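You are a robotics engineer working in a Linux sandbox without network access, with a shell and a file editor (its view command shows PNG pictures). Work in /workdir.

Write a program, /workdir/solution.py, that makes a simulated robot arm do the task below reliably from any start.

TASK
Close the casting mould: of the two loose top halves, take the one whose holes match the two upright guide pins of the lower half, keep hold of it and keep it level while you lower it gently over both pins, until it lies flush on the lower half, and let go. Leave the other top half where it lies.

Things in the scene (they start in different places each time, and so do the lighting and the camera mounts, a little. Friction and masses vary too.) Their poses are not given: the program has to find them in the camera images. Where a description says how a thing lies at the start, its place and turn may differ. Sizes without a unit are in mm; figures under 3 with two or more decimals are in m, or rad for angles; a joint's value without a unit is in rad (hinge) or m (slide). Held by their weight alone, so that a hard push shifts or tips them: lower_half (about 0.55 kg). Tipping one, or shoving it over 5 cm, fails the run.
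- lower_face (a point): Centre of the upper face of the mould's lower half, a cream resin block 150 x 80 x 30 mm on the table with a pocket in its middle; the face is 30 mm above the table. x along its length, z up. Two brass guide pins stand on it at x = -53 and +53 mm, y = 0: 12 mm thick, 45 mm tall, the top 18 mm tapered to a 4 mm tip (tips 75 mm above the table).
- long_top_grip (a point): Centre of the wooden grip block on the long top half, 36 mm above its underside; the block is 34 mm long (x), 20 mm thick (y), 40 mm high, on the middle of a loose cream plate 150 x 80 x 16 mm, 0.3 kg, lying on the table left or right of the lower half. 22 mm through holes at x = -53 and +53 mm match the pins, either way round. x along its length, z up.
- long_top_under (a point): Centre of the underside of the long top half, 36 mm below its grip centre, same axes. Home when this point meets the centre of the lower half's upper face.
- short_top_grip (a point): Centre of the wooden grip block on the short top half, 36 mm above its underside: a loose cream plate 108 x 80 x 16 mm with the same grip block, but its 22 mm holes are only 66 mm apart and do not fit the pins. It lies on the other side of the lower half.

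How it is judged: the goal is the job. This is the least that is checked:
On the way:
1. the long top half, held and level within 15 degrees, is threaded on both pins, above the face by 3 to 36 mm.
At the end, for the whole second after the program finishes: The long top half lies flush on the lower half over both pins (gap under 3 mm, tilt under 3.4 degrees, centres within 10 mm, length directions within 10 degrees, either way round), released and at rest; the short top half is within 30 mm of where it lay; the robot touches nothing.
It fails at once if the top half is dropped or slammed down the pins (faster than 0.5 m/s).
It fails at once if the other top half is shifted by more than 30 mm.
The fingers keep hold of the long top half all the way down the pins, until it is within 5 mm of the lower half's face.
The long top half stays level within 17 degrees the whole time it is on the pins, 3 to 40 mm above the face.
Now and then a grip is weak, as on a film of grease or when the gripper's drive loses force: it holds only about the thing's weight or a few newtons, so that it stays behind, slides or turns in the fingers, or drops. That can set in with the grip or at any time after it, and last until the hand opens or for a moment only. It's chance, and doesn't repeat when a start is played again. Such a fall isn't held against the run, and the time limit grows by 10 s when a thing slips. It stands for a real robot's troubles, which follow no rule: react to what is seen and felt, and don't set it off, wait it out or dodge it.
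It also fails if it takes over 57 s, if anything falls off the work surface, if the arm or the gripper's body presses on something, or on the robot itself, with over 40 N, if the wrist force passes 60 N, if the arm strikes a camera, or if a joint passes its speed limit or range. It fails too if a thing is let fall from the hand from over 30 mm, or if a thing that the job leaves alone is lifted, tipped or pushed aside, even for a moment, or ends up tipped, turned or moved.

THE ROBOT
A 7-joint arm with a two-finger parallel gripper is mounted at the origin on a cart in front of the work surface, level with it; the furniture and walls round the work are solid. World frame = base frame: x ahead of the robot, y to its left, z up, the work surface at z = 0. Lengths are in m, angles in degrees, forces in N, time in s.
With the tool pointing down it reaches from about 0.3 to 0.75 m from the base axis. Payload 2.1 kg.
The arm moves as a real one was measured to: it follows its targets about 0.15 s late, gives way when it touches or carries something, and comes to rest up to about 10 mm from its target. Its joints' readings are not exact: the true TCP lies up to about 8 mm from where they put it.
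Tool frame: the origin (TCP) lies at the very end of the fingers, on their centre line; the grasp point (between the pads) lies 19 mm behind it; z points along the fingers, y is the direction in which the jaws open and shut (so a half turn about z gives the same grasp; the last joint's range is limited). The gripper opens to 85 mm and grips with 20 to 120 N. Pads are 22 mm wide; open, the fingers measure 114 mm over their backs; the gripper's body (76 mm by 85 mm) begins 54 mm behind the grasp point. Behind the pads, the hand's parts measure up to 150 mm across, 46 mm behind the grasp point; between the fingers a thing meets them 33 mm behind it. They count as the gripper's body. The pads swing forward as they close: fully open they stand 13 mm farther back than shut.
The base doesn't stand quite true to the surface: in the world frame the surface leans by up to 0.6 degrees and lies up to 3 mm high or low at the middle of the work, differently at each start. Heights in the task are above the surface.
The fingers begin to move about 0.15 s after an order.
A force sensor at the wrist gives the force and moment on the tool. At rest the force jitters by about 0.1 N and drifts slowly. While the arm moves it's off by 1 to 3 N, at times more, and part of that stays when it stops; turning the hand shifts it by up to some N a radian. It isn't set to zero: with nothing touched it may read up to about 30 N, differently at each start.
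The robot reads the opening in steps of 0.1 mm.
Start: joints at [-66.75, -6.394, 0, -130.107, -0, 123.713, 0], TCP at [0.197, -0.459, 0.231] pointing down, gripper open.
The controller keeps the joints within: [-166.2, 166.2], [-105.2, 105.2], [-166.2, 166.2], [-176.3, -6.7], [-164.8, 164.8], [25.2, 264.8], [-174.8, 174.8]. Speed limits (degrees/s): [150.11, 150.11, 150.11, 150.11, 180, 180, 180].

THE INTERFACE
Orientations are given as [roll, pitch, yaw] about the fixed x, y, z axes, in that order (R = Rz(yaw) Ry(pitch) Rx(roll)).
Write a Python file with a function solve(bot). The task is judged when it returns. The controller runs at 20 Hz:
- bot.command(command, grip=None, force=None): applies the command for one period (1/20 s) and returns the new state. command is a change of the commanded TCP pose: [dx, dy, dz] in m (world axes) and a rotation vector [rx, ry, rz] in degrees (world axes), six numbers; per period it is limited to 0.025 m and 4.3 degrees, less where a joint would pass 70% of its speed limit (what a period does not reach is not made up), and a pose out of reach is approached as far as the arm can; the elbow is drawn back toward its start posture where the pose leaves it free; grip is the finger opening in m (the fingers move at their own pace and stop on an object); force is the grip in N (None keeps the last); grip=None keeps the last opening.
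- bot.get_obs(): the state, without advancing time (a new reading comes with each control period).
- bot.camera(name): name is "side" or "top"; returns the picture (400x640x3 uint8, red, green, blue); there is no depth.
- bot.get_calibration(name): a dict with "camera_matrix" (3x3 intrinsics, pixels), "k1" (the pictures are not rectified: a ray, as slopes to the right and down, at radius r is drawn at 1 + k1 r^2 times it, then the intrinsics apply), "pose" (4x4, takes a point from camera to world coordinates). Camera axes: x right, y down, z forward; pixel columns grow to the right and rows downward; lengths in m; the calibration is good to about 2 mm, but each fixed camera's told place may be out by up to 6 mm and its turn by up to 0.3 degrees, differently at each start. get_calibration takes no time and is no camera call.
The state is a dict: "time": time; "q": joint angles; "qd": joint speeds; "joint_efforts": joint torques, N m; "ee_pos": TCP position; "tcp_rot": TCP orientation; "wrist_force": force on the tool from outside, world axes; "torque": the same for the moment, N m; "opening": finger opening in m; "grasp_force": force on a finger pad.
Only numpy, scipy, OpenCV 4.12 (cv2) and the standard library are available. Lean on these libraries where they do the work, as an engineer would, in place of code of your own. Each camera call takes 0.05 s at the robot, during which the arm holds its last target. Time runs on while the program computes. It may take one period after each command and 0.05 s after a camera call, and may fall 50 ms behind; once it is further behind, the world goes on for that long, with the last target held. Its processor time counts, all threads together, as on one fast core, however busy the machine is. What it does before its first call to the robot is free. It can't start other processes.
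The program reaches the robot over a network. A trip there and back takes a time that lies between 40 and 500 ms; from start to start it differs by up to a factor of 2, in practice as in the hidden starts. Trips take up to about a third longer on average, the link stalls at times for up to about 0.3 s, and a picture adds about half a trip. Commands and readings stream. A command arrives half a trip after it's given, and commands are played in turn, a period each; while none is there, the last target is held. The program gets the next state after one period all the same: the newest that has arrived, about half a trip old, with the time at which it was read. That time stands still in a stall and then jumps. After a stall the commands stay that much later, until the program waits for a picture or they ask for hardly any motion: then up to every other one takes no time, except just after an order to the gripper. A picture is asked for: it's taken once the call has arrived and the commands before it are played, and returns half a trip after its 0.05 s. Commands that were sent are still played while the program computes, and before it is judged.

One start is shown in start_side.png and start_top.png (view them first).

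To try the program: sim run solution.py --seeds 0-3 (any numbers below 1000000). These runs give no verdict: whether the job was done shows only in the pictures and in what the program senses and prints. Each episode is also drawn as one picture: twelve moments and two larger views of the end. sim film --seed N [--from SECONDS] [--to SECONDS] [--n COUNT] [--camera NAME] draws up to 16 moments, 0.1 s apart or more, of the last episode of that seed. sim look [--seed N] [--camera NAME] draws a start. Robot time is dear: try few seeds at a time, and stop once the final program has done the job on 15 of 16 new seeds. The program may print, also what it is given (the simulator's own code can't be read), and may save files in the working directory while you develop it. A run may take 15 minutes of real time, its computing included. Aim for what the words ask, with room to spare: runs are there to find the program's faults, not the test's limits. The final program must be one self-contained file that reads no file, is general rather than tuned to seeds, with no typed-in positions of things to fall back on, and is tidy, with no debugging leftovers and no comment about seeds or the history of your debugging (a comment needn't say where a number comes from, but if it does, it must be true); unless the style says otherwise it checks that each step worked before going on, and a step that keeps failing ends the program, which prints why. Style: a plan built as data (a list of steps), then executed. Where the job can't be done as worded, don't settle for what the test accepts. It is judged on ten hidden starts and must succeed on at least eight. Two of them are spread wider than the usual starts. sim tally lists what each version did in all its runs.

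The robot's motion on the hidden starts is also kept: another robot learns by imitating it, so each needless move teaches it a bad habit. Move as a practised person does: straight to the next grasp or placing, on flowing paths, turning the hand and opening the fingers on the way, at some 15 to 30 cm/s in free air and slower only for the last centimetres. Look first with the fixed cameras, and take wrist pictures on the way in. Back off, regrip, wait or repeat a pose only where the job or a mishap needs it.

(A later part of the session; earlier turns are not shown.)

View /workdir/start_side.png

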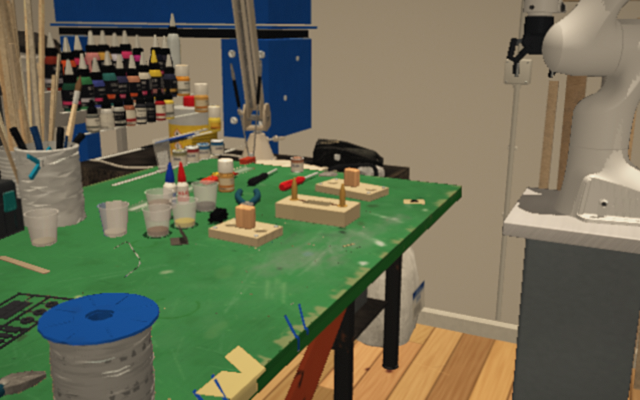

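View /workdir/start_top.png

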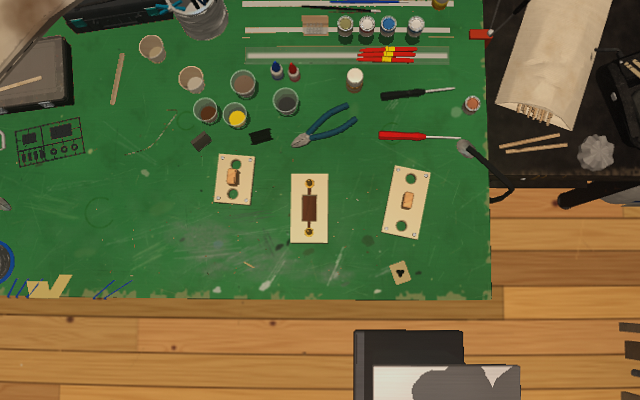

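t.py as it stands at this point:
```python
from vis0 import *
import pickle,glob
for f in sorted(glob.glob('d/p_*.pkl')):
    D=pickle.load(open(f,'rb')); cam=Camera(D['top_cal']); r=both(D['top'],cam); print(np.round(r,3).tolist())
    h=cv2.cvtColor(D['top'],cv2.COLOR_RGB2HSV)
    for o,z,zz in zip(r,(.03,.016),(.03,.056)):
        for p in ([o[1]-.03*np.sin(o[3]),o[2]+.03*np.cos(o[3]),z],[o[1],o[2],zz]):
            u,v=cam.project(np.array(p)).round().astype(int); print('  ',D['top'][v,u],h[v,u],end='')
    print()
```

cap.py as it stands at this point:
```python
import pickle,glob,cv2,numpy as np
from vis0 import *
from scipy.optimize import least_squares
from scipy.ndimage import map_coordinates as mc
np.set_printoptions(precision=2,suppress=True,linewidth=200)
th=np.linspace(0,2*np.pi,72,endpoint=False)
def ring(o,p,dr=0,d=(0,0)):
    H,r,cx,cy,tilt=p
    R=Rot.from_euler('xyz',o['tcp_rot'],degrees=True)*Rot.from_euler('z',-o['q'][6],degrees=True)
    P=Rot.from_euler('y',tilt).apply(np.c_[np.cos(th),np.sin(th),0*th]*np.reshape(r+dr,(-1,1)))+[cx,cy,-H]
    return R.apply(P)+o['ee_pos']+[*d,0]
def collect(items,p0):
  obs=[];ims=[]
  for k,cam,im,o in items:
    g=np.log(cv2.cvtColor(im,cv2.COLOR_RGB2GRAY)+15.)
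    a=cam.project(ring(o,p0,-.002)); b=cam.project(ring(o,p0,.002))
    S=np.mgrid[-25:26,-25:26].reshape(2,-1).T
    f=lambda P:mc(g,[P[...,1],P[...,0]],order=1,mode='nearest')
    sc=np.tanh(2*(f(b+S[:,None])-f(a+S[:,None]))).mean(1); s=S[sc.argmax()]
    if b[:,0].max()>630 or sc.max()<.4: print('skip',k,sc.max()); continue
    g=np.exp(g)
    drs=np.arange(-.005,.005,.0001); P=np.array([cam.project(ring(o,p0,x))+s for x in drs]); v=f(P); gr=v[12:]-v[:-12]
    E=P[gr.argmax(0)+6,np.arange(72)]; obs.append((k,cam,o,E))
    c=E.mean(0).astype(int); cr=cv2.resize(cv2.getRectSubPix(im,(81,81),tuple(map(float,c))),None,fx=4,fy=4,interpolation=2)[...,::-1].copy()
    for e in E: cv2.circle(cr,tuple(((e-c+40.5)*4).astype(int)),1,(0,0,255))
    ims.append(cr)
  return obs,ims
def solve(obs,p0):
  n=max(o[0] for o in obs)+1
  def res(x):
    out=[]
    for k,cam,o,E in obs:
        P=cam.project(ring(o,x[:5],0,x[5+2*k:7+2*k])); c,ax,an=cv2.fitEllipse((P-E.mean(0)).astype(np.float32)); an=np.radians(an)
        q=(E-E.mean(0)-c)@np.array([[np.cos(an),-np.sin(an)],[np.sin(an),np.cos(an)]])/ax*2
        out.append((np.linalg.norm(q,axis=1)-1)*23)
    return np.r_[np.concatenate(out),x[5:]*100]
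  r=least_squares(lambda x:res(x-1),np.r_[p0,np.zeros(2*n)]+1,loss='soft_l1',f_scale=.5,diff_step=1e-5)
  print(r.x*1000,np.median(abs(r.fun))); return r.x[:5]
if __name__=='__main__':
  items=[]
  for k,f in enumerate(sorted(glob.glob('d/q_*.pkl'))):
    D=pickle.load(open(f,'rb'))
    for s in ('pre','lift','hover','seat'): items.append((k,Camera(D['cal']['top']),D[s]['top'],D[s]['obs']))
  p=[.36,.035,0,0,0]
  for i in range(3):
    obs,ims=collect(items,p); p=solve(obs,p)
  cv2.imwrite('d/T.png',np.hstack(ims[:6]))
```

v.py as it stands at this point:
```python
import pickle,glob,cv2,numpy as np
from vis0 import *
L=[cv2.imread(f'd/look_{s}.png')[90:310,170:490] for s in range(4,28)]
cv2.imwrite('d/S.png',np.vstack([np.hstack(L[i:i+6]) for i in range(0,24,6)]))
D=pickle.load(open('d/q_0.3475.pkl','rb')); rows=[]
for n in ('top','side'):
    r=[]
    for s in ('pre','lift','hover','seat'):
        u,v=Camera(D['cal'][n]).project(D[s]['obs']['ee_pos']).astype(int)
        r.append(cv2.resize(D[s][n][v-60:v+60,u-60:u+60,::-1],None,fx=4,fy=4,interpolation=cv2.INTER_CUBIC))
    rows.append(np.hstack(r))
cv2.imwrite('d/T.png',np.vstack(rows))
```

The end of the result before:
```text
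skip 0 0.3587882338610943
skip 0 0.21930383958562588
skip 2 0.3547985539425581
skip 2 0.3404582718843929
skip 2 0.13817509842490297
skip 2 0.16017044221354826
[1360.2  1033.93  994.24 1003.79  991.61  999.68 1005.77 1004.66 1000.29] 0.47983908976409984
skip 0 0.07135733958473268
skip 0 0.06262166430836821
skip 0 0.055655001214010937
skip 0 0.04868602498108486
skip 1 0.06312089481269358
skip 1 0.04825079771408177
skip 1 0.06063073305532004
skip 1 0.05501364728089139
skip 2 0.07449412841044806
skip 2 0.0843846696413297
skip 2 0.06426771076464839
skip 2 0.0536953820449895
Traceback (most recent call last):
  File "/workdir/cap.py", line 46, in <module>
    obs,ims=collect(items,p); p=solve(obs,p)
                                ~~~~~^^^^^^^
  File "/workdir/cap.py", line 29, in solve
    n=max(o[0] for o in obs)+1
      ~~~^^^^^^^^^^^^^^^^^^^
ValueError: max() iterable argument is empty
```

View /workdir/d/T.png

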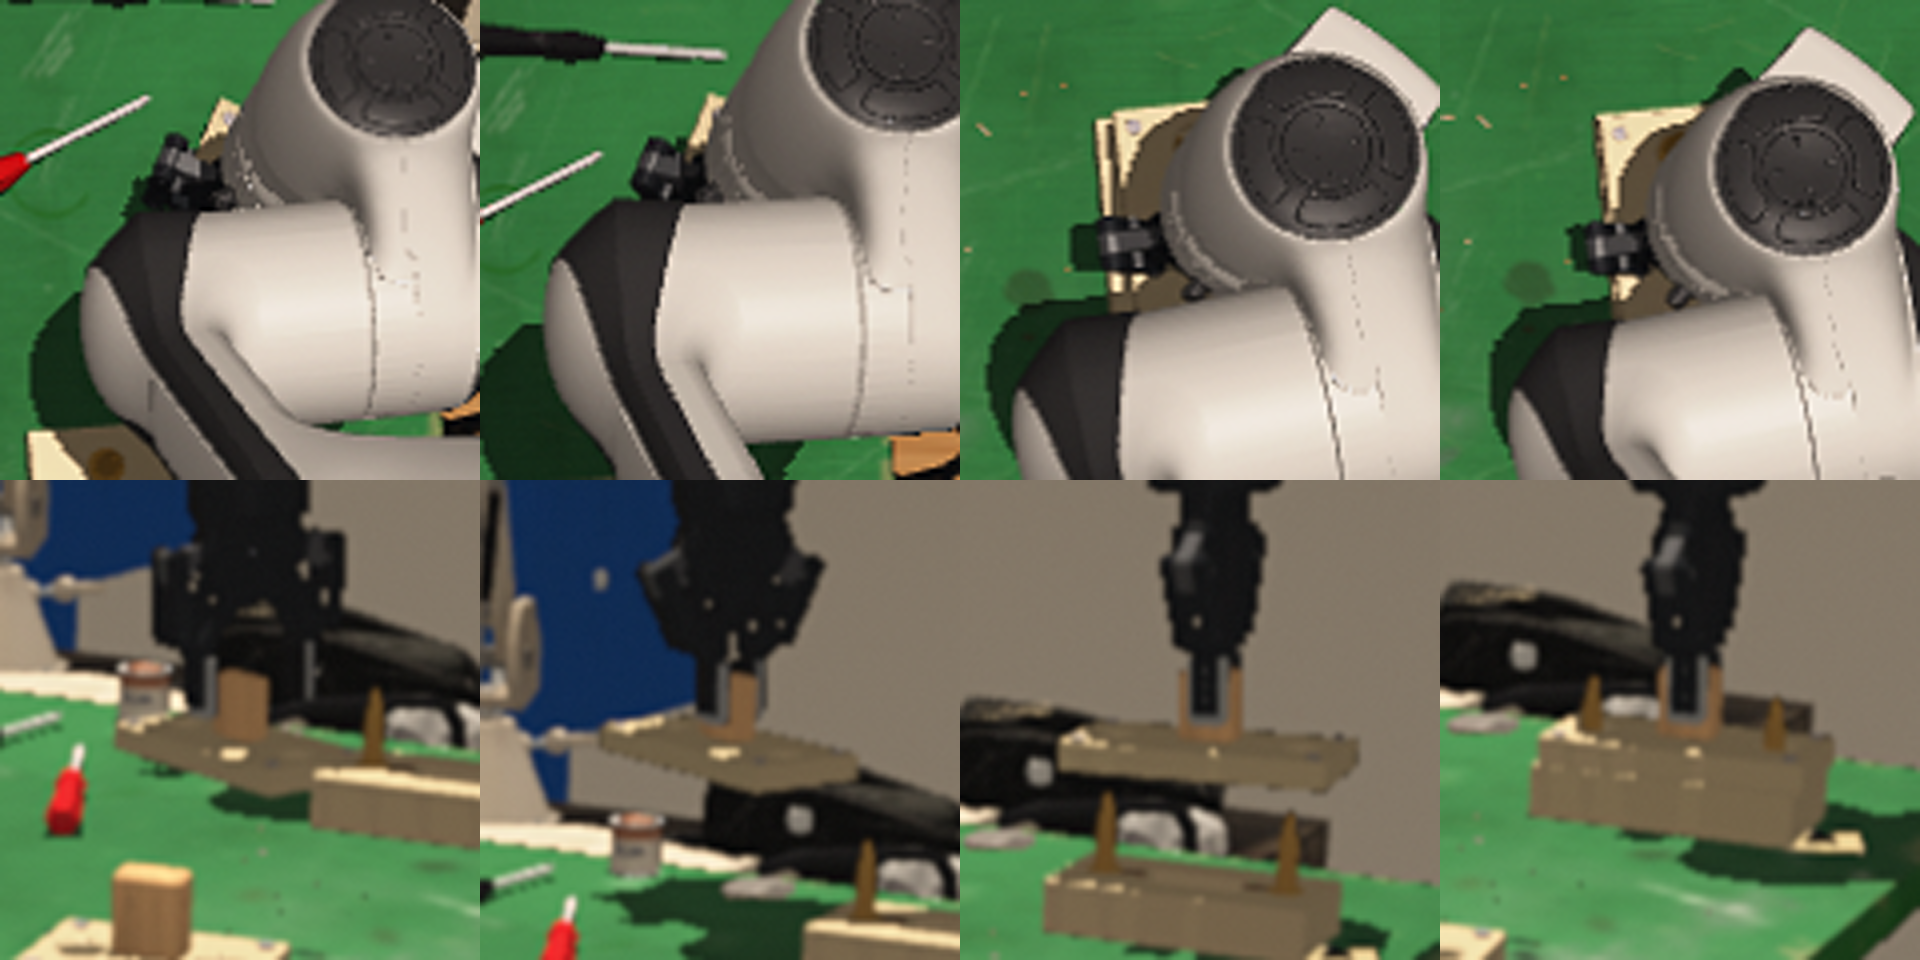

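```bash
cd /workdir; sed -i 's/  print(r.x\*1000,np/  r.x=r.x-1; print(r.x*1000,np/; s/sc.max()<.4/sc.max()<.3/' cap.py; python3 cap.py
```

View /workdir/d/T.png

```text
skip 0 0.21930383958562588
skip 2 0.13817509842490297
skip 2 0.16017044221354826
[364.56  33.73  -7.17   5.05  45.12  -0.1    8.17   5.1    2.55  -8.27  13.56] 0.6034723977489841
skip 0 0.26910221784916366
skip 2 0.13630313476514067
skip 2 0.1612879720901478
[354.43  34.07  -4.02   0.43  -9.99  -0.19   0.57   4.27  -4.35  -4.87   3.74] 0.5797593256328459
skip 0 0.23206365951013286
skip 2 0.14021584068828552
skip 2 0.1808051995395728
[ 356.77   33.89   -7.19    3.67 -115.28    0.79    4.87    6.03   -0.     -4.28    8.09] 0.46630084047051146
```

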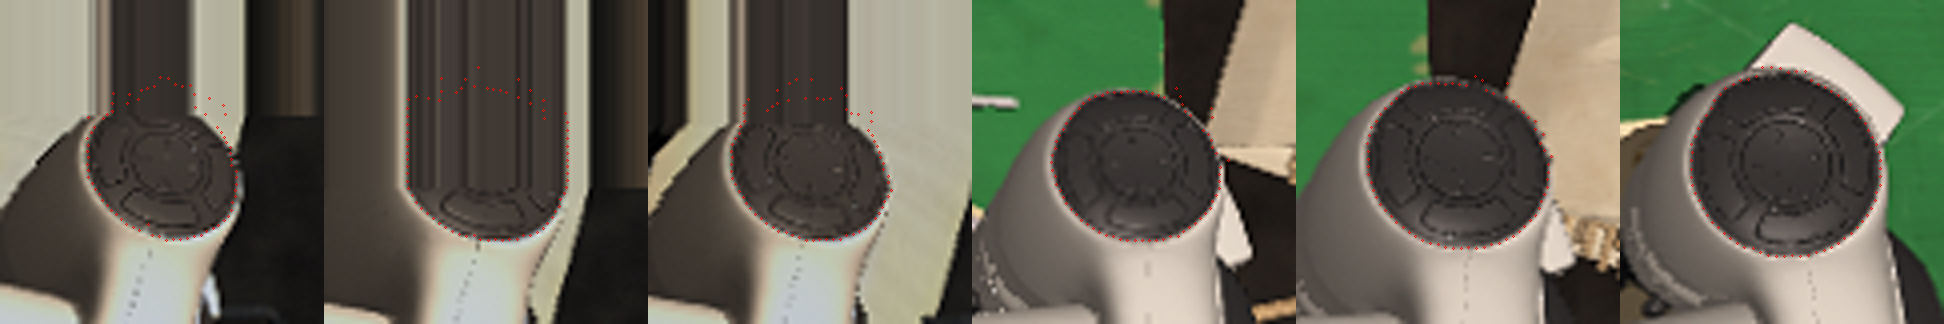

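```bash
cd /workdir; cat > solution.py <<'E'
"""Close the casting mould: lower the long top half over the guide pins of the lower half.

The parts are located in the top camera's frame ("the scene"). The side camera is tied to that
frame by the lower half, and the arm by the round cap on its wrist, so that most of the cameras'
and the joints' errors cancel. PLAN, at the end, lists the steps and what to do when one fails.
Lengths are in m, forces in N and angles in rad.
"""
from collections import Counter, deque, namedtuple
from functools import cached_property

import cv2
import numpy as np
from scipy.optimize import differential_evolution
from scipy.spatial.transform import Rotation
from scipy.stats import qmc

# The parts
LENGTH, WIDTH = 0.150, 0.080
FACE_HEIGHT = 0.030
PLATE_THICKNESS = 0.016
PIN_X, PIN_RADIUS, PIN_HEIGHT, PIN_SHANK = 0.053, 0.006, 0.045, 0.027
HOLE_RADIUS = 0.011
BLOCK = (0.034, 0.020, 0.040)
POCKET = (0.056, 0.030)

# Red over green of each material, which shadows hardly change
TABLE_TINT, RESIN_TINT, WOOD_TINT, POCKET_TINT = 0.45, 1.1, 1.3, 1.8

# The dark cap on the wrist, in the tool frame with the last joint at zero
CAP_CENTRE = np.array([-0.005, 0.0, -0.356])
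CAP_RADIUS = 0.034
CAP_TILT = -0.1

# Handling
GRASP_HEIGHT = 0.028               # fingertips above the plate's underside
APPROACH = 0.055                   # the hand is sighted this far above the grasp
HOVER_GAP = PIN_HEIGHT + 0.018     # the plate is sighted this far above the face
CARRY_GAP = PIN_HEIGHT + 0.036
OPENING, GRIP_FORCE = 0.060, 60.0
MAX_TRIES = 4

# Motion
PERIOD = 0.05
LAG = 5                            # periods from a command until it shows in the readings
SPEED, ACCELERATION, TURN_RATE = 0.28, 0.6, np.radians(72)
WRIST_RANGE = np.radians(160)

UP = np.array([0.0, 0.0, 1.0])


class StepFailed(Exception):
    """A step did not have its intended effect."""


class GripLost(StepFailed):
    """The plate has left the fingers."""


# ---------------------------------------------------------------- geometry

class Pose(namedtuple("Pose", "pos rot")):
    """A rigid transform, or a batch of them."""

    def __matmul__(self, other):
        return Pose(self.pos + self.rot.apply(other.pos), self.rot * other.rot)

    def inv(self):
        return Pose(-self.rot.inv().apply(self.pos), self.rot.inv())

    def moved(self, shift):
        return Pose(self.pos + shift, self.rot)


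def about(axis, angle):
    return Rotation.from_rotvec(np.multiply.outer(angle, np.eye(3)["xyz".index(axis)]))


def heading(vector):
    return np.arctan2(vector[1], vector[0])


def yaw_of(rot):
    return heading(rot.apply([1.0, 0.0, 0.0]))


def tilt_of(rot):
    return np.arccos(np.clip(rot.apply(UP)[2], -1, 1))


def wrapped(angle):
    return (angle + np.pi) % (2 * np.pi) - np.pi


def unit(vector):
    return vector / np.maximum(np.linalg.norm(vector, axis=-1, keepdims=True), 1e-12)


def limited(vector, length):
    return unit(vector) * min(np.linalg.norm(vector), length)


def level(vector):
    return vector * [1.0, 1.0, 0.0]


# ---------------------------------------------------------------- edge models
# A model is an array of samples, each a point on an edge, the edge's direction, and the normals
# of the two faces that meet there.

def line_edge(start, end, normal_a, normal_b):
    count = int(np.clip(np.linalg.norm(end - start) / 0.010, 5, 12))
    return [(start + (end - start) * (i + 0.5) / count, unit(end - start), normal_a, normal_b)
            for i in range(count)]


def box_edges(length, width, height, base):
    corners = np.array([[1, -1, 0], [1, 1, 0], [-1, 1, 0], [-1, -1, 0]])
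    corners = corners * [length / 2, width / 2, 0] + base * UP
    normals = np.array([[1, 0, 0], [0, 1, 0], [-1, 0, 0], [0, -1, 0]])
    rise, edges = height * UP, []
    for i in range(4):
        start, end = corners[i], corners[(i + 1) % 4]
        edges += line_edge(start, end, normals[i], -UP)
        edges += line_edge(start + rise, end + rise, normals[i], UP)
        edges += line_edge(start, start + rise, normals[i], normals[i - 1])
    return edges


def hole_edges():
    return [([x, 0, PLATE_THICKNESS] + HOLE_RADIUS * out, np.cross(UP, out), UP, UP)
            for x in (-PIN_X, PIN_X) for out in circle(10)]


def pin_edges(sight):
    """The outline of the pins' shanks, seen along the level direction `sight`."""
    feet = [[x, 0, 0] + side * PIN_RADIUS * np.cross(UP, sight)
            for x in (-PIN_X, PIN_X) for side in (-1, 1)]
    return [edge for foot in feet for edge in line_edge(foot, foot + PIN_SHANK * UP, -sight, -sight)]


def circle(count):
    return about("z", np.arange(count) * 2 * np.pi / count).apply([1.0, 0.0, 0.0])


LOWER_EDGES = np.array(box_edges(LENGTH, WIDTH, FACE_HEIGHT, -FACE_HEIGHT))
PLATE_EDGES = np.array(box_edges(LENGTH, WIDTH, PLATE_THICKNESS, 0.0))
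TOP_HALF_EDGES = np.concatenate([PLATE_EDGES, hole_edges(), box_edges(*BLOCK, PLATE_THICKNESS)])


# ---------------------------------------------------------------- vision

def sample(image, pixels):
    return cv2.remap(image, pixels.astype(np.float32), None, cv2.INTER_LINEAR)


class View:
    """A picture together with the model of the camera that took it."""

    def __init__(self, picture, calibration, shift=0.0):
        self.picture = picture.astype(np.float32)
        self.matrix = np.asarray(calibration["camera_matrix"])
        self.k1 = calibration["k1"]
        pose = np.asarray(calibration["pose"])
        self.axes, self.origin = pose[:3, :3], pose[:3, 3] + shift

    def project(self, points):
        x, y, z = np.moveaxis((points - self.origin) @ self.axes, -1, 0)
        scale = (1 + self.k1 * (x * x + y * y) / (z * z)) / z
        (fx, _, cx), (_, fy, cy) = self.matrix[:2]
        return np.stack([fx * x * scale + cx, fy * y * scale + cy], axis=-1)

    def sight(self, point):
        """The level direction in which the camera sees a point."""
        return unit(level(point - self.origin))

    @cached_property
    def tint(self):
        red, green, _ = cv2.split(self.picture + 1)
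        return np.clip(red / green, TABLE_TINT, POCKET_TINT)

    @cached_property
    def edges(self):
        """Cosine and sine of twice the gradient's angle, scaled by its locally relative strength."""
        mix = np.array([[0.33, 0.33, 0.33], [1.0, -1.0, 0.0], [0.5, 0.5, -1.0]])
        colour = cv2.GaussianBlur(cv2.transform(self.picture, mix), (3, 3), 0.5)
        dx = cv2.Scharr(colour, -1, 1, 0, scale=1 / 32)
        dy = cv2.Scharr(colour, -1, 0, 1, scale=1 / 32)
        xx, xy, yy = (cv2.transform(term, np.ones((1, 3))) for term in (dx * dx, dx * dy, dy * dy))
        power = xx + yy
        scale = 1 / (0.5 * power + cv2.GaussianBlur(power, (9, 9), 2.0) + 4.0)
        return cv2.merge([(xx - yy) * scale, 2 * xy * scale])

    def edge_score(self, model, poses):
        """How well the model's visible edges lie on the picture's, per pose: about 0 to 1."""
        pos = poses.pos.reshape(-1, 1, 3)
        to_world = poses.rot.inv().as_matrix().reshape(-1, 3, 3)
        to_camera = unit(self.origin - pos) @ to_world.transpose(0, 2, 1)
        facing = np.maximum(to_camera @ model[:, 2].T, to_camera @ model[:, 3].T)[:, 0]
        weight = np.clip((facing - 0.1) / 0.3, 0, 1)
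        points = model[:, 0] @ to_world + pos
        pixels = self.project(points)
        du, dv = np.moveaxis(self.project(points + 0.001 * model[:, 1] @ to_world) - pixels, -1, 0)
        cos2, sin2 = cv2.split(sample(self.edges, pixels))
        match = (cos2 * (dv * dv - du * du) - 2 * sin2 * du * dv) / (du * du + dv * dv + 1e-9)
        return (weight * match).sum(axis=1) / weight.sum(axis=1)


def maximise(score, spans, first=512):
    """Search within +-spans in ever smaller boxes; `score` takes a batch. Gives (best, its score)."""
    spread = (2 * qmc.Sobol(len(spans), scramble=False).random(first) - 1) * spans
    best = np.zeros(len(spans))
    for size, count in ((1.0, first), (0.25, 64), (0.12, 64), (0.05, 32), (0.02, 32)):
        trials = best + size * spread[:count]
        scores = score(trials)
        best = trials[scores.argmax()]
    return best, scores.max()


def fit(views, model, guess, shifts, turns=(), pivot=0.0, first=512):
    """Fit a model to the views. Gives (pose, score).

    The guess may move by up to each vector in `shifts`, and turn by up to each rotation vector in
    `turns` about the point `pivot` above its origin.
    """
    lever = guess.rot.apply(pivot * UP)

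    def varied(amounts):
        turn = Rotation.from_rotvec(amounts[..., len(shifts):] @ np.reshape(turns, (-1, 3)))
        shift = amounts[..., :len(shifts)] @ np.array(shifts)
        return Pose(guess.pos + shift + lever - turn.apply(lever), turn * guess.rot)

    best, score = maximise(lambda amounts: edge_score(views, model, varied(amounts)),
                           np.ones(len(shifts) + len(turns)), first)
    return varied(best), score


def edge_score(views, model, poses):
    return np.mean([view.edge_score(model, poses) for view in views], axis=0)


def fit_lying(views, model, guess, reach=0.005):
    return fit(views, model, guess, reach * np.eye(3)[:2], [np.radians(5) * UP], first=128)


def paint_lower(x, y):
    return np.select([(x < POCKET[0] / 2) & (y < POCKET[1] / 2), (x < LENGTH / 2) & (y < WIDTH / 2)],
                     [POCKET_TINT, RESIN_TINT], TABLE_TINT)


def paint_top_half(x, y):
    return np.select([np.hypot(x - PIN_X, y) < HOLE_RADIUS, (x < BLOCK[0] / 2) & (y < BLOCK[1] / 2),
                      (x < LENGTH / 2) & (y < WIDTH / 2)],
                     [TABLE_TINT, WOOD_TINT, RESIN_TINT], TABLE_TINT)


def detect(top, paint, height):
    """Match a part's upper face over the arm's whole reach. Gives (pose of the face, score)."""
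    cell, half = 0.004, 24
    x, y = np.meshgrid(np.arange(0.15, 0.88, cell), np.arange(-0.55, 0.75, cell), indexing="ij")
    grid = np.dstack([x, y, np.full_like(x, height)])
    plan = sample(cv2.blur(top.tint, (3, 3)), top.project(grid))
    u, v = np.mgrid[-half:half + 1, -half:half + 1] * cell
    found = []
    for yaw in np.radians(np.arange(-90, 90, 6)):
        along = np.abs(u * np.cos(yaw) + v * np.sin(yaw))
        across = np.abs(v * np.cos(yaw) - u * np.sin(yaw))
        template = cv2.GaussianBlur(paint(along, across).astype(np.float32), (3, 3), 0.6)
        mask = ((along < LENGTH / 2 + 0.012) & (across < WIDTH / 2 + 0.012)).astype(np.float32)
        scores = cv2.matchTemplate(plan, template, cv2.TM_CCOEFF_NORMED, mask=mask)
        scores[~(scores <= 1)] = 0
        _, score, _, (col, row) = cv2.minMaxLoc(scores)
        found.append((Pose(grid[row + half, col + half], about("z", yaw)), score))
    return max(found, key=lambda match: match[1])


def find_lower(top):
    face, score = detect(top, paint_lower, FACE_HEIGHT)
    return fit_lying([top], LOWER_EDGES, face)[0] if score > 0.7 else None


def find_flat_plate(top):
    face, score = detect(top, paint_top_half, PLATE_THICKNESS)
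    guess = face.moved(-PLATE_THICKNESS * UP)
    return fit_lying([top], TOP_HALF_EDGES, guess)[0] if score > 0.7 else None


def find_arm_offset(top, hand):
    """Where the hand is in the scene less where the joints put it; None if its cap is not seen."""
    link = hand.pose @ Pose(np.zeros(3), about("z", -hand.last_joint))
    cap = link @ Pose(CAP_CENTRE, about("y", CAP_TILT))
    spokes = cap.rot.apply(circle(48))
    brightness = cv2.cvtColor(top.picture, cv2.COLOR_RGB2GRAY)

    def rim_contrast(shifts):
        centres = cap.pos + (shifts @ np.eye(3)[:2])[:, None]
        inner, outer = (sample(brightness, top.project(centres + (CAP_RADIUS + step) * spokes))
                        for step in (-0.0012, 0.0012))
        return ((outer - inner) / (outer + inner + 100)).mean(axis=1)

    shift, contrast = maximise(rim_contrast, [0.022, 0.022])
    return np.append(shift, 0.0) if contrast > 0.08 else None


def fit_from_side(side, model, guess, sideways, upward, pitch=0.0):
    """Fit what the side camera can tell: the place across its line of sight, height and pitch."""
    shifts = [sideways * np.cross(UP, side.sight(guess.pos)), upward * UP]
    turns = [guess.rot.apply([0.0, pitch, 0.0])] if pitch else []
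    return fit([side], model, guess, shifts, turns, pivot=PLATE_THICKNESS + BLOCK[2] / 2,
               first=2048 if pitch else 256)


# ---------------------------------------------------------------- motion

Hand = namedtuple("Hand", "pose last_joint")


def rounded_path(corners, radius):
    """Points about a millimetre apart along a polyline with rounded corners, and their distances."""
    points, t = [corners[0]], np.linspace(0, 1, 200)[:, None]
    for i in range(1, len(corners) - 1):
        back = limited((corners[i - 1] - corners[i]) * (1.0 if i == 1 else 0.5), radius)
        ahead = limited((corners[i + 1] - corners[i]) * (1.0 if i == len(corners) - 2 else 0.5), radius)
        points.extend(corners[i] + (1 - t) ** 2 * back + t ** 2 * ahead)
    points = np.array(points + [corners[-1]])
    along = np.append(0, np.cumsum(np.linalg.norm(np.diff(points, axis=0), axis=1) + 1e-9))
    even = np.linspace(0, along[-1], max(int(along[-1] / 0.001), 20))
    return np.column_stack([np.interp(even, along, axis) for axis in points.T]), even


def trajectory(start, end, via, speed, radius, turn_after):
    """One pose per period along a flowing path, within the speed, turn and acceleration limits."""
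    points, along = rounded_path([start.pos, *via, end.pos], radius)
    step, total = along[1], along[-1]
    turn = (end.rot * start.rot.inv()).as_rotvec()
    begin = min(turn_after, total / 2)
    rate = np.interp(along, begin + (0.95 * total - begin) * np.array([0, 0.15, 0.85, 1]), [0, 1, 1, 0])
    rate /= rate.sum() * step
    bend = np.linalg.norm(np.gradient(np.gradient(points, step, axis=0), step, axis=0), axis=1)
    limit = np.minimum(TURN_RATE / (rate * np.linalg.norm(turn) + 1e-9), speed) ** 2
    limit = np.minimum(limit, 1.5 * ACCELERATION / (bend + 1e-9))
    limit[[0, -1]] = 0
    ramp = 2 * ACCELERATION * along
    pace = np.sqrt(np.maximum(np.minimum(np.minimum.accumulate(limit - ramp) + ramp,
                                         np.minimum.accumulate((limit + ramp)[::-1])[::-1] - ramp), 0))
    times = np.append(0, np.cumsum(2 * step / (pace[1:] + pace[:-1])))
    ticks = np.linspace(0, times[-1], int(np.ceil(times[-1] / PERIOD)) + 1)[1:]
    columns = [np.interp(ticks, times, column) for column in (*points.T, np.cumsum(rate) * step)]
    return [Pose(row[:3], Rotation.from_rotvec(row[3] * turn) * start.rot)
            for row in np.column_stack(columns)]


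class Arm:
    """Follows goals for the TCP, trimming away the error that friction and load leave."""

    def __init__(self, bot):
        self.bot = bot
        self.state = bot.get_obs()
        self.commanded = self.pose
        self.goals = deque([self.pose] * LAG, maxlen=LAG + 1)
        self.trim, self.turn_trim = np.zeros(3), np.zeros(3)
        self.opening = None

    @property
    def pose(self):
        return Pose(np.array(self.state["ee_pos"]),
                    Rotation.from_euler("xyz", self.state["tcp_rot"], degrees=True))

    @property
    def goal(self):
        return self.goals[-1]

    @property
    def upward_force(self):
        return self.state["wrist_force"][2]

    def step(self, goal, free=True):
        """Command one period. The trim only learns while the arm is free of contact."""
        self.goals.append(goal)
        shift = limited(goal.pos + self.trim - self.commanded.pos, 0.024)
        turn = Rotation.from_rotvec(self.turn_trim) * goal.rot * self.commanded.rot.inv()
        turn = limited(turn.as_rotvec(), np.radians(4.2))
        self.commanded = Pose(self.commanded.pos + shift, Rotation.from_rotvec(turn) * self.commanded.rot)
        before = self.state["time"]
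        self.state = self.bot.command([*shift, *np.degrees(turn)], grip=self.opening, force=GRIP_FORCE)
        if free and self.state["time"] > before:
            self.update_trim()

    def update_trim(self):
        """Integrate the error, but hardly along fast motion, where it mostly reflects the delay."""
        due, after = self.goals[0], self.goals[1]
        velocity = (after.pos - due.pos) / PERIOD
        speeds = np.array([np.linalg.norm(velocity[:2])] * 2 + [velocity[2]])
        error = np.clip(due.pos - self.pose.pos, -0.008, 0.008)
        self.trim = limited(self.trim + 0.11 * error / (1 + (speeds / 0.03) ** 2), 0.02)
        turn_rate = (after.rot * due.rot.inv()).magnitude() / PERIOD
        error = limited((due.rot * self.pose.rot.inv()).as_rotvec(), 0.03)
        self.turn_trim = limited(self.turn_trim + 0.08 * error / (1 + (turn_rate / 0.1) ** 2), 0.05)

    def move(self, end, via=(), speed=SPEED, radius=0.05, turn_after=0.0, watch=None):
        """Move to a pose. `watch` is called each period and may raise to stop the move."""
        for goal in trajectory(self.goal, end, via, speed, radius, turn_after):
            self.step(goal)
            if watch:
                watch()

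    def brake(self):
        stride = self.goal.pos - self.goals[-2].pos
        while np.linalg.norm(stride) > 0.003:
            stride = stride - limited(stride, 0.003)
            self.step(self.goal.moved(stride), free=False)

    def hold_until(self, done, timeout, free=False):
        for _ in range(round(timeout / PERIOD)):
            if done():
                break
            self.step(self.goal, free)
        return done()

    def look(self, camera, shift=0.0):
        """Take a picture. Gives the view, and the hand as it was when the picture was taken."""
        before, start = self.pose, self.state["time"]
        view = View(self.bot.camera(camera), self.bot.get_calibration(camera), shift)
        self.state = self.bot.get_obs()
        self.goals.extend([self.goal] * 3)
        share = 0.05 / max(self.state["time"] - start, 0.05)
        pose = self.pose.moved(share * (before.pos - self.pose.pos))
        return view, Hand(pose, np.radians(self.state["q"][6]))


# ---------------------------------------------------------------- the steps

class Job:
    """What the steps know and pass on to each other."""

    def __init__(self, bot):
        self.arm = Arm(bot)
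        self.lower = None                # centre of the lower half's face, in the scene
        self.plate = None                # centre of the long top half's underside, where it last lay
        self.home = None                 # where that is to go
        self.grasp = None                # the hand's pose on the lying plate, in the scene
        self.in_hand = None              # the held plate in the tool frame
        self.arm_offset = np.zeros(3)    # scene less arm coordinates
        self.side_shift = np.zeros(3)    # correction to the side camera's place
        self.first_views = None
        self.aim_offsets = deque([0.0, 0.007, -0.007])

    def for_arm(self, pose):
        return pose.moved(-self.arm_offset)

    def hand_for(self, plate):
        return self.for_arm(plate @ self.in_hand.inv())

    def plate_for(self, hand):
        return hand.moved(self.arm_offset) @ self.in_hand

    def look_side(self):
        return self.arm.look("side", self.side_shift)

    def sight_arm(self):
        offset = find_arm_offset(*self.arm.look("top"))
        if offset is not None:
            self.arm_offset = offset

    def check_held(self):
        if self.arm.state["opening"] < BLOCK[1] - 0.006:
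            raise GripLost("the top half slipped out of the fingers")

    def bump_guard(self, limit):
        """A check that fails when the hand is pushed up by `limit` more than it is now."""
        base = self.arm.upward_force

        def check():
            if self.arm.upward_force - base > limit:
                raise StepFailed("the hand met something on its way")
        return check

    def looks_closed(self):
        side, _ = self.look_side()
        plate, score = fit_from_side(side, PLATE_EDGES, self.home.moved(0.020 * UP), 0.008, 0.026)
        return score > 0.2 and plate.pos[2] - self.home.pos[2] < 0.004


def survey(job):
    """Find the lower half and the matching top half, and tie the side camera to the scene."""
    top, _ = job.arm.look("top")
    side, _ = job.arm.look("side")
    job.lower, job.plate = find_lower(top), find_flat_plate(top)
    if job.lower is None or job.plate is None or np.linalg.norm(job.plate.pos - job.lower.pos) < WIDTH:
        raise StepFailed("the lower half and the long top half are not both in sight")
    pins = pin_edges(job.lower.rot.inv().apply(side.sight(job.lower.pos)))
    seen, score = fit_from_side(side, np.concatenate([LOWER_EDGES, pins]), job.lower, 0.028, 0.022)
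    if score < 0.2:
        raise StepFailed("the side camera does not show the lower half")
    job.side_shift = job.lower.pos - seen.pos
    job.first_views = top, side


def choose_turns(job):
    """Of the two ways round to grasp and to place, take those with the least turning of the wrist."""
    def hand_yaw(plate):
        bearing = heading(plate.pos)
        wrist = wrapped(yaw_of(plate.rot) - bearing)
        return bearing + wrist, abs(wrist) > WRIST_RANGE

    def cost(pair):
        (now, _), (pick, pick_out), (place, place_out) = map(hand_yaw, (job.arm.goal, *pair))
        out_of_range = pick_out or place_out or abs(pick - now) > 0.97 * np.pi
        return abs(place - pick) + 0.4 * abs(pick - now) + 100 * out_of_range

    ways = [Pose(np.zeros(3), about("z", yaw)) for yaw in (0.0, np.pi)]
    return min(((job.plate @ a, job.lower @ b) for a in ways for b in ways), key=cost)


def reach(job):
    """Swing the open hand to just above the grip block, and sight it there."""
    arm = job.arm
    job.plate, job.home = choose_turns(job)
    job.grasp = job.plate @ Pose(GRASP_HEIGHT * UP, about("x", np.pi))
    normal = job.plate.rot.apply(UP)
    above = job.for_arm(job.grasp).moved(APPROACH * normal)
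    far = np.linalg.norm(level(above.pos - arm.goal.pos)) > 0.06
    arm.opening = OPENING
    arm.move(above, [above.pos + 0.05 * normal] if far else [], radius=0.12, watch=job.bump_guard(15))
    job.sight_arm()
    if not arm.hold_until(lambda: np.linalg.norm(arm.pose.pos - above.pos) < 0.025
                          and arm.state["opening"] > OPENING - 0.005, 1.5, free=True):
        raise StepFailed("the open hand did not arrive above the grip block")


def grasp(job):
    """Go down round the grip block and close the fingers on it."""
    arm = job.arm
    target = job.for_arm(job.grasp)
    arm.move(target, [target.pos + job.plate.rot.apply(0.6 * APPROACH * UP)], speed=0.08,
             watch=job.bump_guard(12))
    arm.opening = 0.0
    arm.hold_until(lambda: arm.state["opening"] < BLOCK[1] + 0.02, 1.0, free=True)
    firm = arm.hold_until(lambda: arm.state["grasp_force"] > GRIP_FORCE / 2, 1.0)
    if not firm or abs(arm.state["opening"] - BLOCK[1]) > 0.005:
        raise StepFailed("the fingers did not close firmly on the grip block")
    # The pads centre the block between them and square it; along them it stays as it lay.
    lying = arm.pose.moved(job.arm_offset).inv() @ job.plate
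    length_axis = lying.rot.apply([1.0, 0.0, 0.0])
    job.in_hand = Pose(lying.pos * [1, 0, 1], about("y", -np.arcsin(length_axis[2])) * about("x", np.pi))


def carry(job):
    """Lift the plate and swing it, level, to just above the pins."""
    arm = job.arm
    start, hover = arm.goal.pos, job.hand_for(job.home.moved(HOVER_GAP * UP))
    height = max(hover.pos[2] + CARRY_GAP - HOVER_GAP, start[2] + 0.04)
    bump = job.bump_guard(12)

    def watch():
        job.check_held()
        bump()

    if np.linalg.norm(level(hover.pos - start)) < 0.01:
        arm.move(hover.moved(level(start - hover.pos)), speed=0.08, turn_after=PIN_HEIGHT, watch=watch)
    else:
        arm.move(hover, [level(start) + height * UP, level(hover.pos) + height * UP],
                 turn_after=0.055, watch=watch)


def align(job):
    """Measure where the held plate is: the top camera sights the arm, the side camera the plate."""
    job.sight_arm()
    side, hand = job.look_side()
    job.check_held()
    expected = job.plate_for(hand.pose)
    plate, score = fit_from_side(side, PLATE_EDGES, expected, 0.012, 0.008)
    if score < 0.5:
        slipped, better = fit_from_side(side, PLATE_EDGES, expected.moved(-0.008 * UP), 0.014, 0.02, 0.4)
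        if better > score + 0.08:
            plate, score = slipped, better
    if score < 0.2:
        raise StepFailed("the side camera does not show the top half in the hand")
    job.in_hand = hand.pose.moved(job.arm_offset).inv() @ plate


def lower(job):
    """Lower the plate over the pins until the face takes its weight."""
    arm = job.arm
    seat = job.hand_for(job.home.moved(job.lower.rot.apply([0.0, job.aim_offsets[0], 0.0])))
    hanging = deque([arm.upward_force], maxlen=8)
    speed = 0.0
    for tick in range(round(8.0 / PERIOD)):
        job.check_held()
        gap, goal_gap = arm.pose.pos[2] - seat.pos[2], arm.goal.pos[2] - seat.pos[2]
        if gap > PIN_HEIGHT + 0.004:
            hanging.append(arm.upward_force)
        support = arm.upward_force - np.median(hanging)
        if (gap < 0.002 and support > 3.5) or (gap < 0.004 and support > 6):
            return
        if support > 9:
            if job.looks_closed():
                return
            job.aim_offsets.rotate(-1)
            raise StepFailed(f"the top half is blocked {1000 * gap:.0f} mm above the face")
        if gap < -0.02:
            break
        wanted = np.interp(goal_gap, [0.0, 0.012], [0.018, 0.05])
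        off_line = np.linalg.norm(level(arm.pose.pos - seat.pos))
        if goal_gap > PIN_HEIGHT and tick * PERIOD < 1.5:
            wanted *= np.interp(off_line, [0.002, 0.006], [1.0, 0.2])
        speed += np.clip(wanted - speed, -0.015, 0.015)
        shift = limited(0.5 * level(seat.pos - arm.goal.pos), 0.003) - speed * PERIOD * UP
        turn = limited(0.5 * (seat.rot * arm.goal.rot.inv()).as_rotvec(), 0.04)
        arm.step(Pose(arm.goal.pos + shift, Rotation.from_rotvec(turn) * arm.goal.rot),
                 free=gap > PIN_SHANK + 0.005 and support < 2)
    raise StepFailed("the top half did not come to rest on the face")


def release(job):
    """Open the fingers and draw the hand back off the grip block."""
    arm = job.arm
    arm.opening = OPENING
    if not arm.hold_until(lambda: arm.state["opening"] > BLOCK[1] + 0.008, 2.0):
        raise StepFailed("the fingers did not open")
    arm.move(arm.goal.moved(arm.goal.rot.apply(-0.075 * UP)))


def inspect(job):
    """Check in the side picture that the top half lies on the face."""
    if not job.looks_closed():
        raise StepFailed("the top half is not seen flush on the lower half")


def lift_off(job):
    """Raise the held plate clear of the pins for another try."""
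    arm = job.arm
    height = max(job.hand_for(job.home.moved(HOVER_GAP * UP)).pos[2], arm.pose.pos[2] + 0.012)
    arm.move(Pose(level(arm.goal.pos) + height * UP, arm.goal.rot), speed=0.08, watch=job.check_held)


def find_again(job):
    raise StepFailed("todo")


# ---------------------------------------------------------------- the plan

# When a step fails, its `remedy` steps are run and the plan goes on from `resume`.
Step = namedtuple("Step", "action remedy resume")

PLAN = [
    Step(survey, remedy=[], resume=survey),
    Step(reach, remedy=[release, find_again], resume=reach),
    Step(grasp, remedy=[release, find_again], resume=reach),
    Step(carry, remedy=[lift_off], resume=align),
    Step(align, remedy=[lift_off], resume=align),
    Step(lower, remedy=[lift_off], resume=align),
    Step(release, remedy=[], resume=release),
    Step(inspect, remedy=[], resume=inspect),
]
AFTER_LOST_GRIP = Step(None, remedy=[find_again], resume=reach)


def recovery(step):
    """The steps that remain once `step` has failed."""
    remedies = [Step(action, step.remedy[i:], step.resume) for i, action in enumerate(step.remedy)]
    return remedies + PLAN[[planned.action for planned in PLAN].index(step.resume):]


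def solve(bot):
    job, steps, failures = Job(bot), list(PLAN), Counter()
    while steps:
        step = steps.pop(0)
        try:
            step.action(job)
        except StepFailed as failure:
            name = step.action.__name__
            failures[name] += 1
            if failures[name] == MAX_TRIES:
                print(f"Giving up, '{name}' failed {MAX_TRIES} times: {failure}")
                return
            print(f"'{name}' failed: {failure}")
            steps = recovery(AFTER_LOST_GRIP if isinstance(failure, GripLost) else step)
    print("The mould is closed.")
E
cat > t.py <<'E'
from solution import *
import solution as S, pickle,glob,time,scipy
print(scipy.__version__)
np.set_printoptions(precision=1,suppress=True,linewidth=200)
def draw(view,model,pose,z=4,h=50,w=60):
    c=view.project(pose.pos).round(); im=cv2.resize(cv2.getRectSubPix(view.picture.astype(np.uint8),(2*w+1,2*h+1),tuple(map(float,c))),None,fx=z,fy=z,interpolation=2)[...,::-1].copy()
    tc=pose.rot.inv().apply(unit(view.origin-pose.pos)); vis=np.maximum(model[:,2]@tc,model[:,3]@tc)>.1
    for e in view.project(pose.rot.apply(model[vis,0])+pose.pos): cv2.circle(im,tuple(((e-c+[w+.5,h+.5])*z).astype(int)),1,(255,0,255),-1)
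    return im
def sheet(L,n,f):
    L=L+[L[0]*0]*(-len(L)%n); cv2.imwrite(f,np.vstack([np.hstack(L[i:i+n]) for i in range(0,len(L),n)]))
if __name__=='__main__':
  L=[]
  for f in sorted(glob.glob('d/[pq]_*.pkl')):
    D=pickle.load(open(f,'rb'))
    top,side=[View(D[n],D[n+'_cal']) if 'top' in D else View(D['start'][n],D['cal'][n]) for n in ('top','side')]
    t=time.process_time(); lo=find_lower(top); pl=find_flat_plate(top); t1=time.process_time()
    M=np.concatenate([LOWER_EDGES,pin_edges(lo.rot.inv().apply(side.sight(lo.pos)))])
    seen,sc=fit_from_side(side,M,lo,.028,.022); print(t1-t,time.process_time()-t1,(lo.pos-seen.pos)*1000,sc)
    side.origin=side.origin+lo.pos-seen.pos
    L+=[draw(top,LOWER_EDGES,lo),draw(top,TOP_HALF_EDGES,pl),draw(side,M,lo),draw(side,TOP_HALF_EDGES,pl)]
  sheet(L[:4]+L[16:],4,'d/T.png')
  cal=D['cal']['top']
  for s in range(4,28):
    top=View(cv2.imread(f'd/look_{s}.png')[...,::-1],cal)
    print(s,[(top.project(p.pos)-[170,90],round(c,2)) for p,c in (detect(top,paint_lower,.03),detect(top,paint_top_half,.016))])
E
python3 t.py
```

View /workdir/d/T.png

```text
1.16.1
0.6623817009999999 0.012534358999999995 [3.4 1.7 7.3] 0.6815965068991185
0.6397465719999997 0.009154046999999998 [-2.5 -1.2  8. ] 0.7483335046634264
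0.6404560130000001 0.013401870000000038 [ 0.8  0.3 -2.8] 0.830419310525808
0.6444702549999999 0.011757418999999825 [-0.1 -0.  -1.6] 0.6510337039459846
0.6272619330000002 0.011467447999999436 [-1.7 -0.8  2.4] 0.7623942848882667
0.6295594640000006 0.011750568999999267 [-0.1 -0.  -1.6] 0.6510337039459846
0.6455805760000004 0.012343469999999357 [-5.7 -2.8  2.9] 0.7544088542402345
4 [(array([169.7,  99.5]), 0.96), (array([247.2, 144. ]), 0.95)]
5 [(array([189.2,  73. ]), 0.96), (array([ 38.6, 130.3]), 0.88)]
6 [(array([176.7, 138.5]), 0.95), (array([63.9, 98.2]), 0.96)]
7 [(array([122.3, 145.9]), 0.94), (array([243.5,  68.9]), 0.88)]
8 [(array([167.9, 155.7]), 0.93), (array([103.2, 119. ]), 0.91)]
9 [(array([216.1,  94.3]), 0.95), (array([ 58.7, 116.8]), 0.89)]
10 [(array([125.2, 115.8]), 0.96), (array([206.7, 106.5]), 0.96)]
11 [(array([206.3, 126.3]), 0.97), (array([ 75.6, 127.3]), 0.96)]
12 [(array([114.8,  75.4]), 0.96), (array([232.1, 137.1]), 0.95)]
13 [(array([138.1, 106.1]), 0.97), (array([221.3,  64.1]), 0.96)]
14 [(array([186.3,  95.3]), 0.95), (array([ 83.3, 140.1]), 0.92)]
15 [(array([184.6,  51.3]), 0.95), (array([100.3, 152.6]), 0.91)]
16 [(array([149.6, 115. ]), 0.95), (array([210.5, 152.7]), 0.91)]
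17 [(array([229.3, 138.6]), 0.93), (array([111.1, 135.5]), 0.94)]
18 [(array([201.7,  61.7]), 0.96), (array([ 69.9, 120.1]), 0.97)]
19 [(array([194.4, 156.7]), 0.93), (array([124.3,  76.2]), 0.94)]
20 [(array([207.5, 111.3]), 0.92), (array([ 87.5, 160.4]), 0.94)]
21 [(array([168.7,  73.7]), 0.97), (array([113.8, 167.1]), 0.95)]
22 [(array([182.3,  86.1]), 0.96), (array([107.3, 133.7]), 0.92)]
23 [(array([125. , 108.3]), 0.95), (array([214.8, 122.9]), 0.96)]
24 [(array([142.5,  69. ]), 0.95), (array([222.1, 120.8]), 0.94)]
25 [(array([171.9, 108.7]), 0.92), (array([254.7, 108.7]), 0.95)]
26 [(array([186.6, 151.3]), 0.93), (array([ 85.5, 154.9]), 0.92)]
27 [(array([136.1, 102.4]), 0.96), (array([256.4, 141.9]), 0.92)]
```

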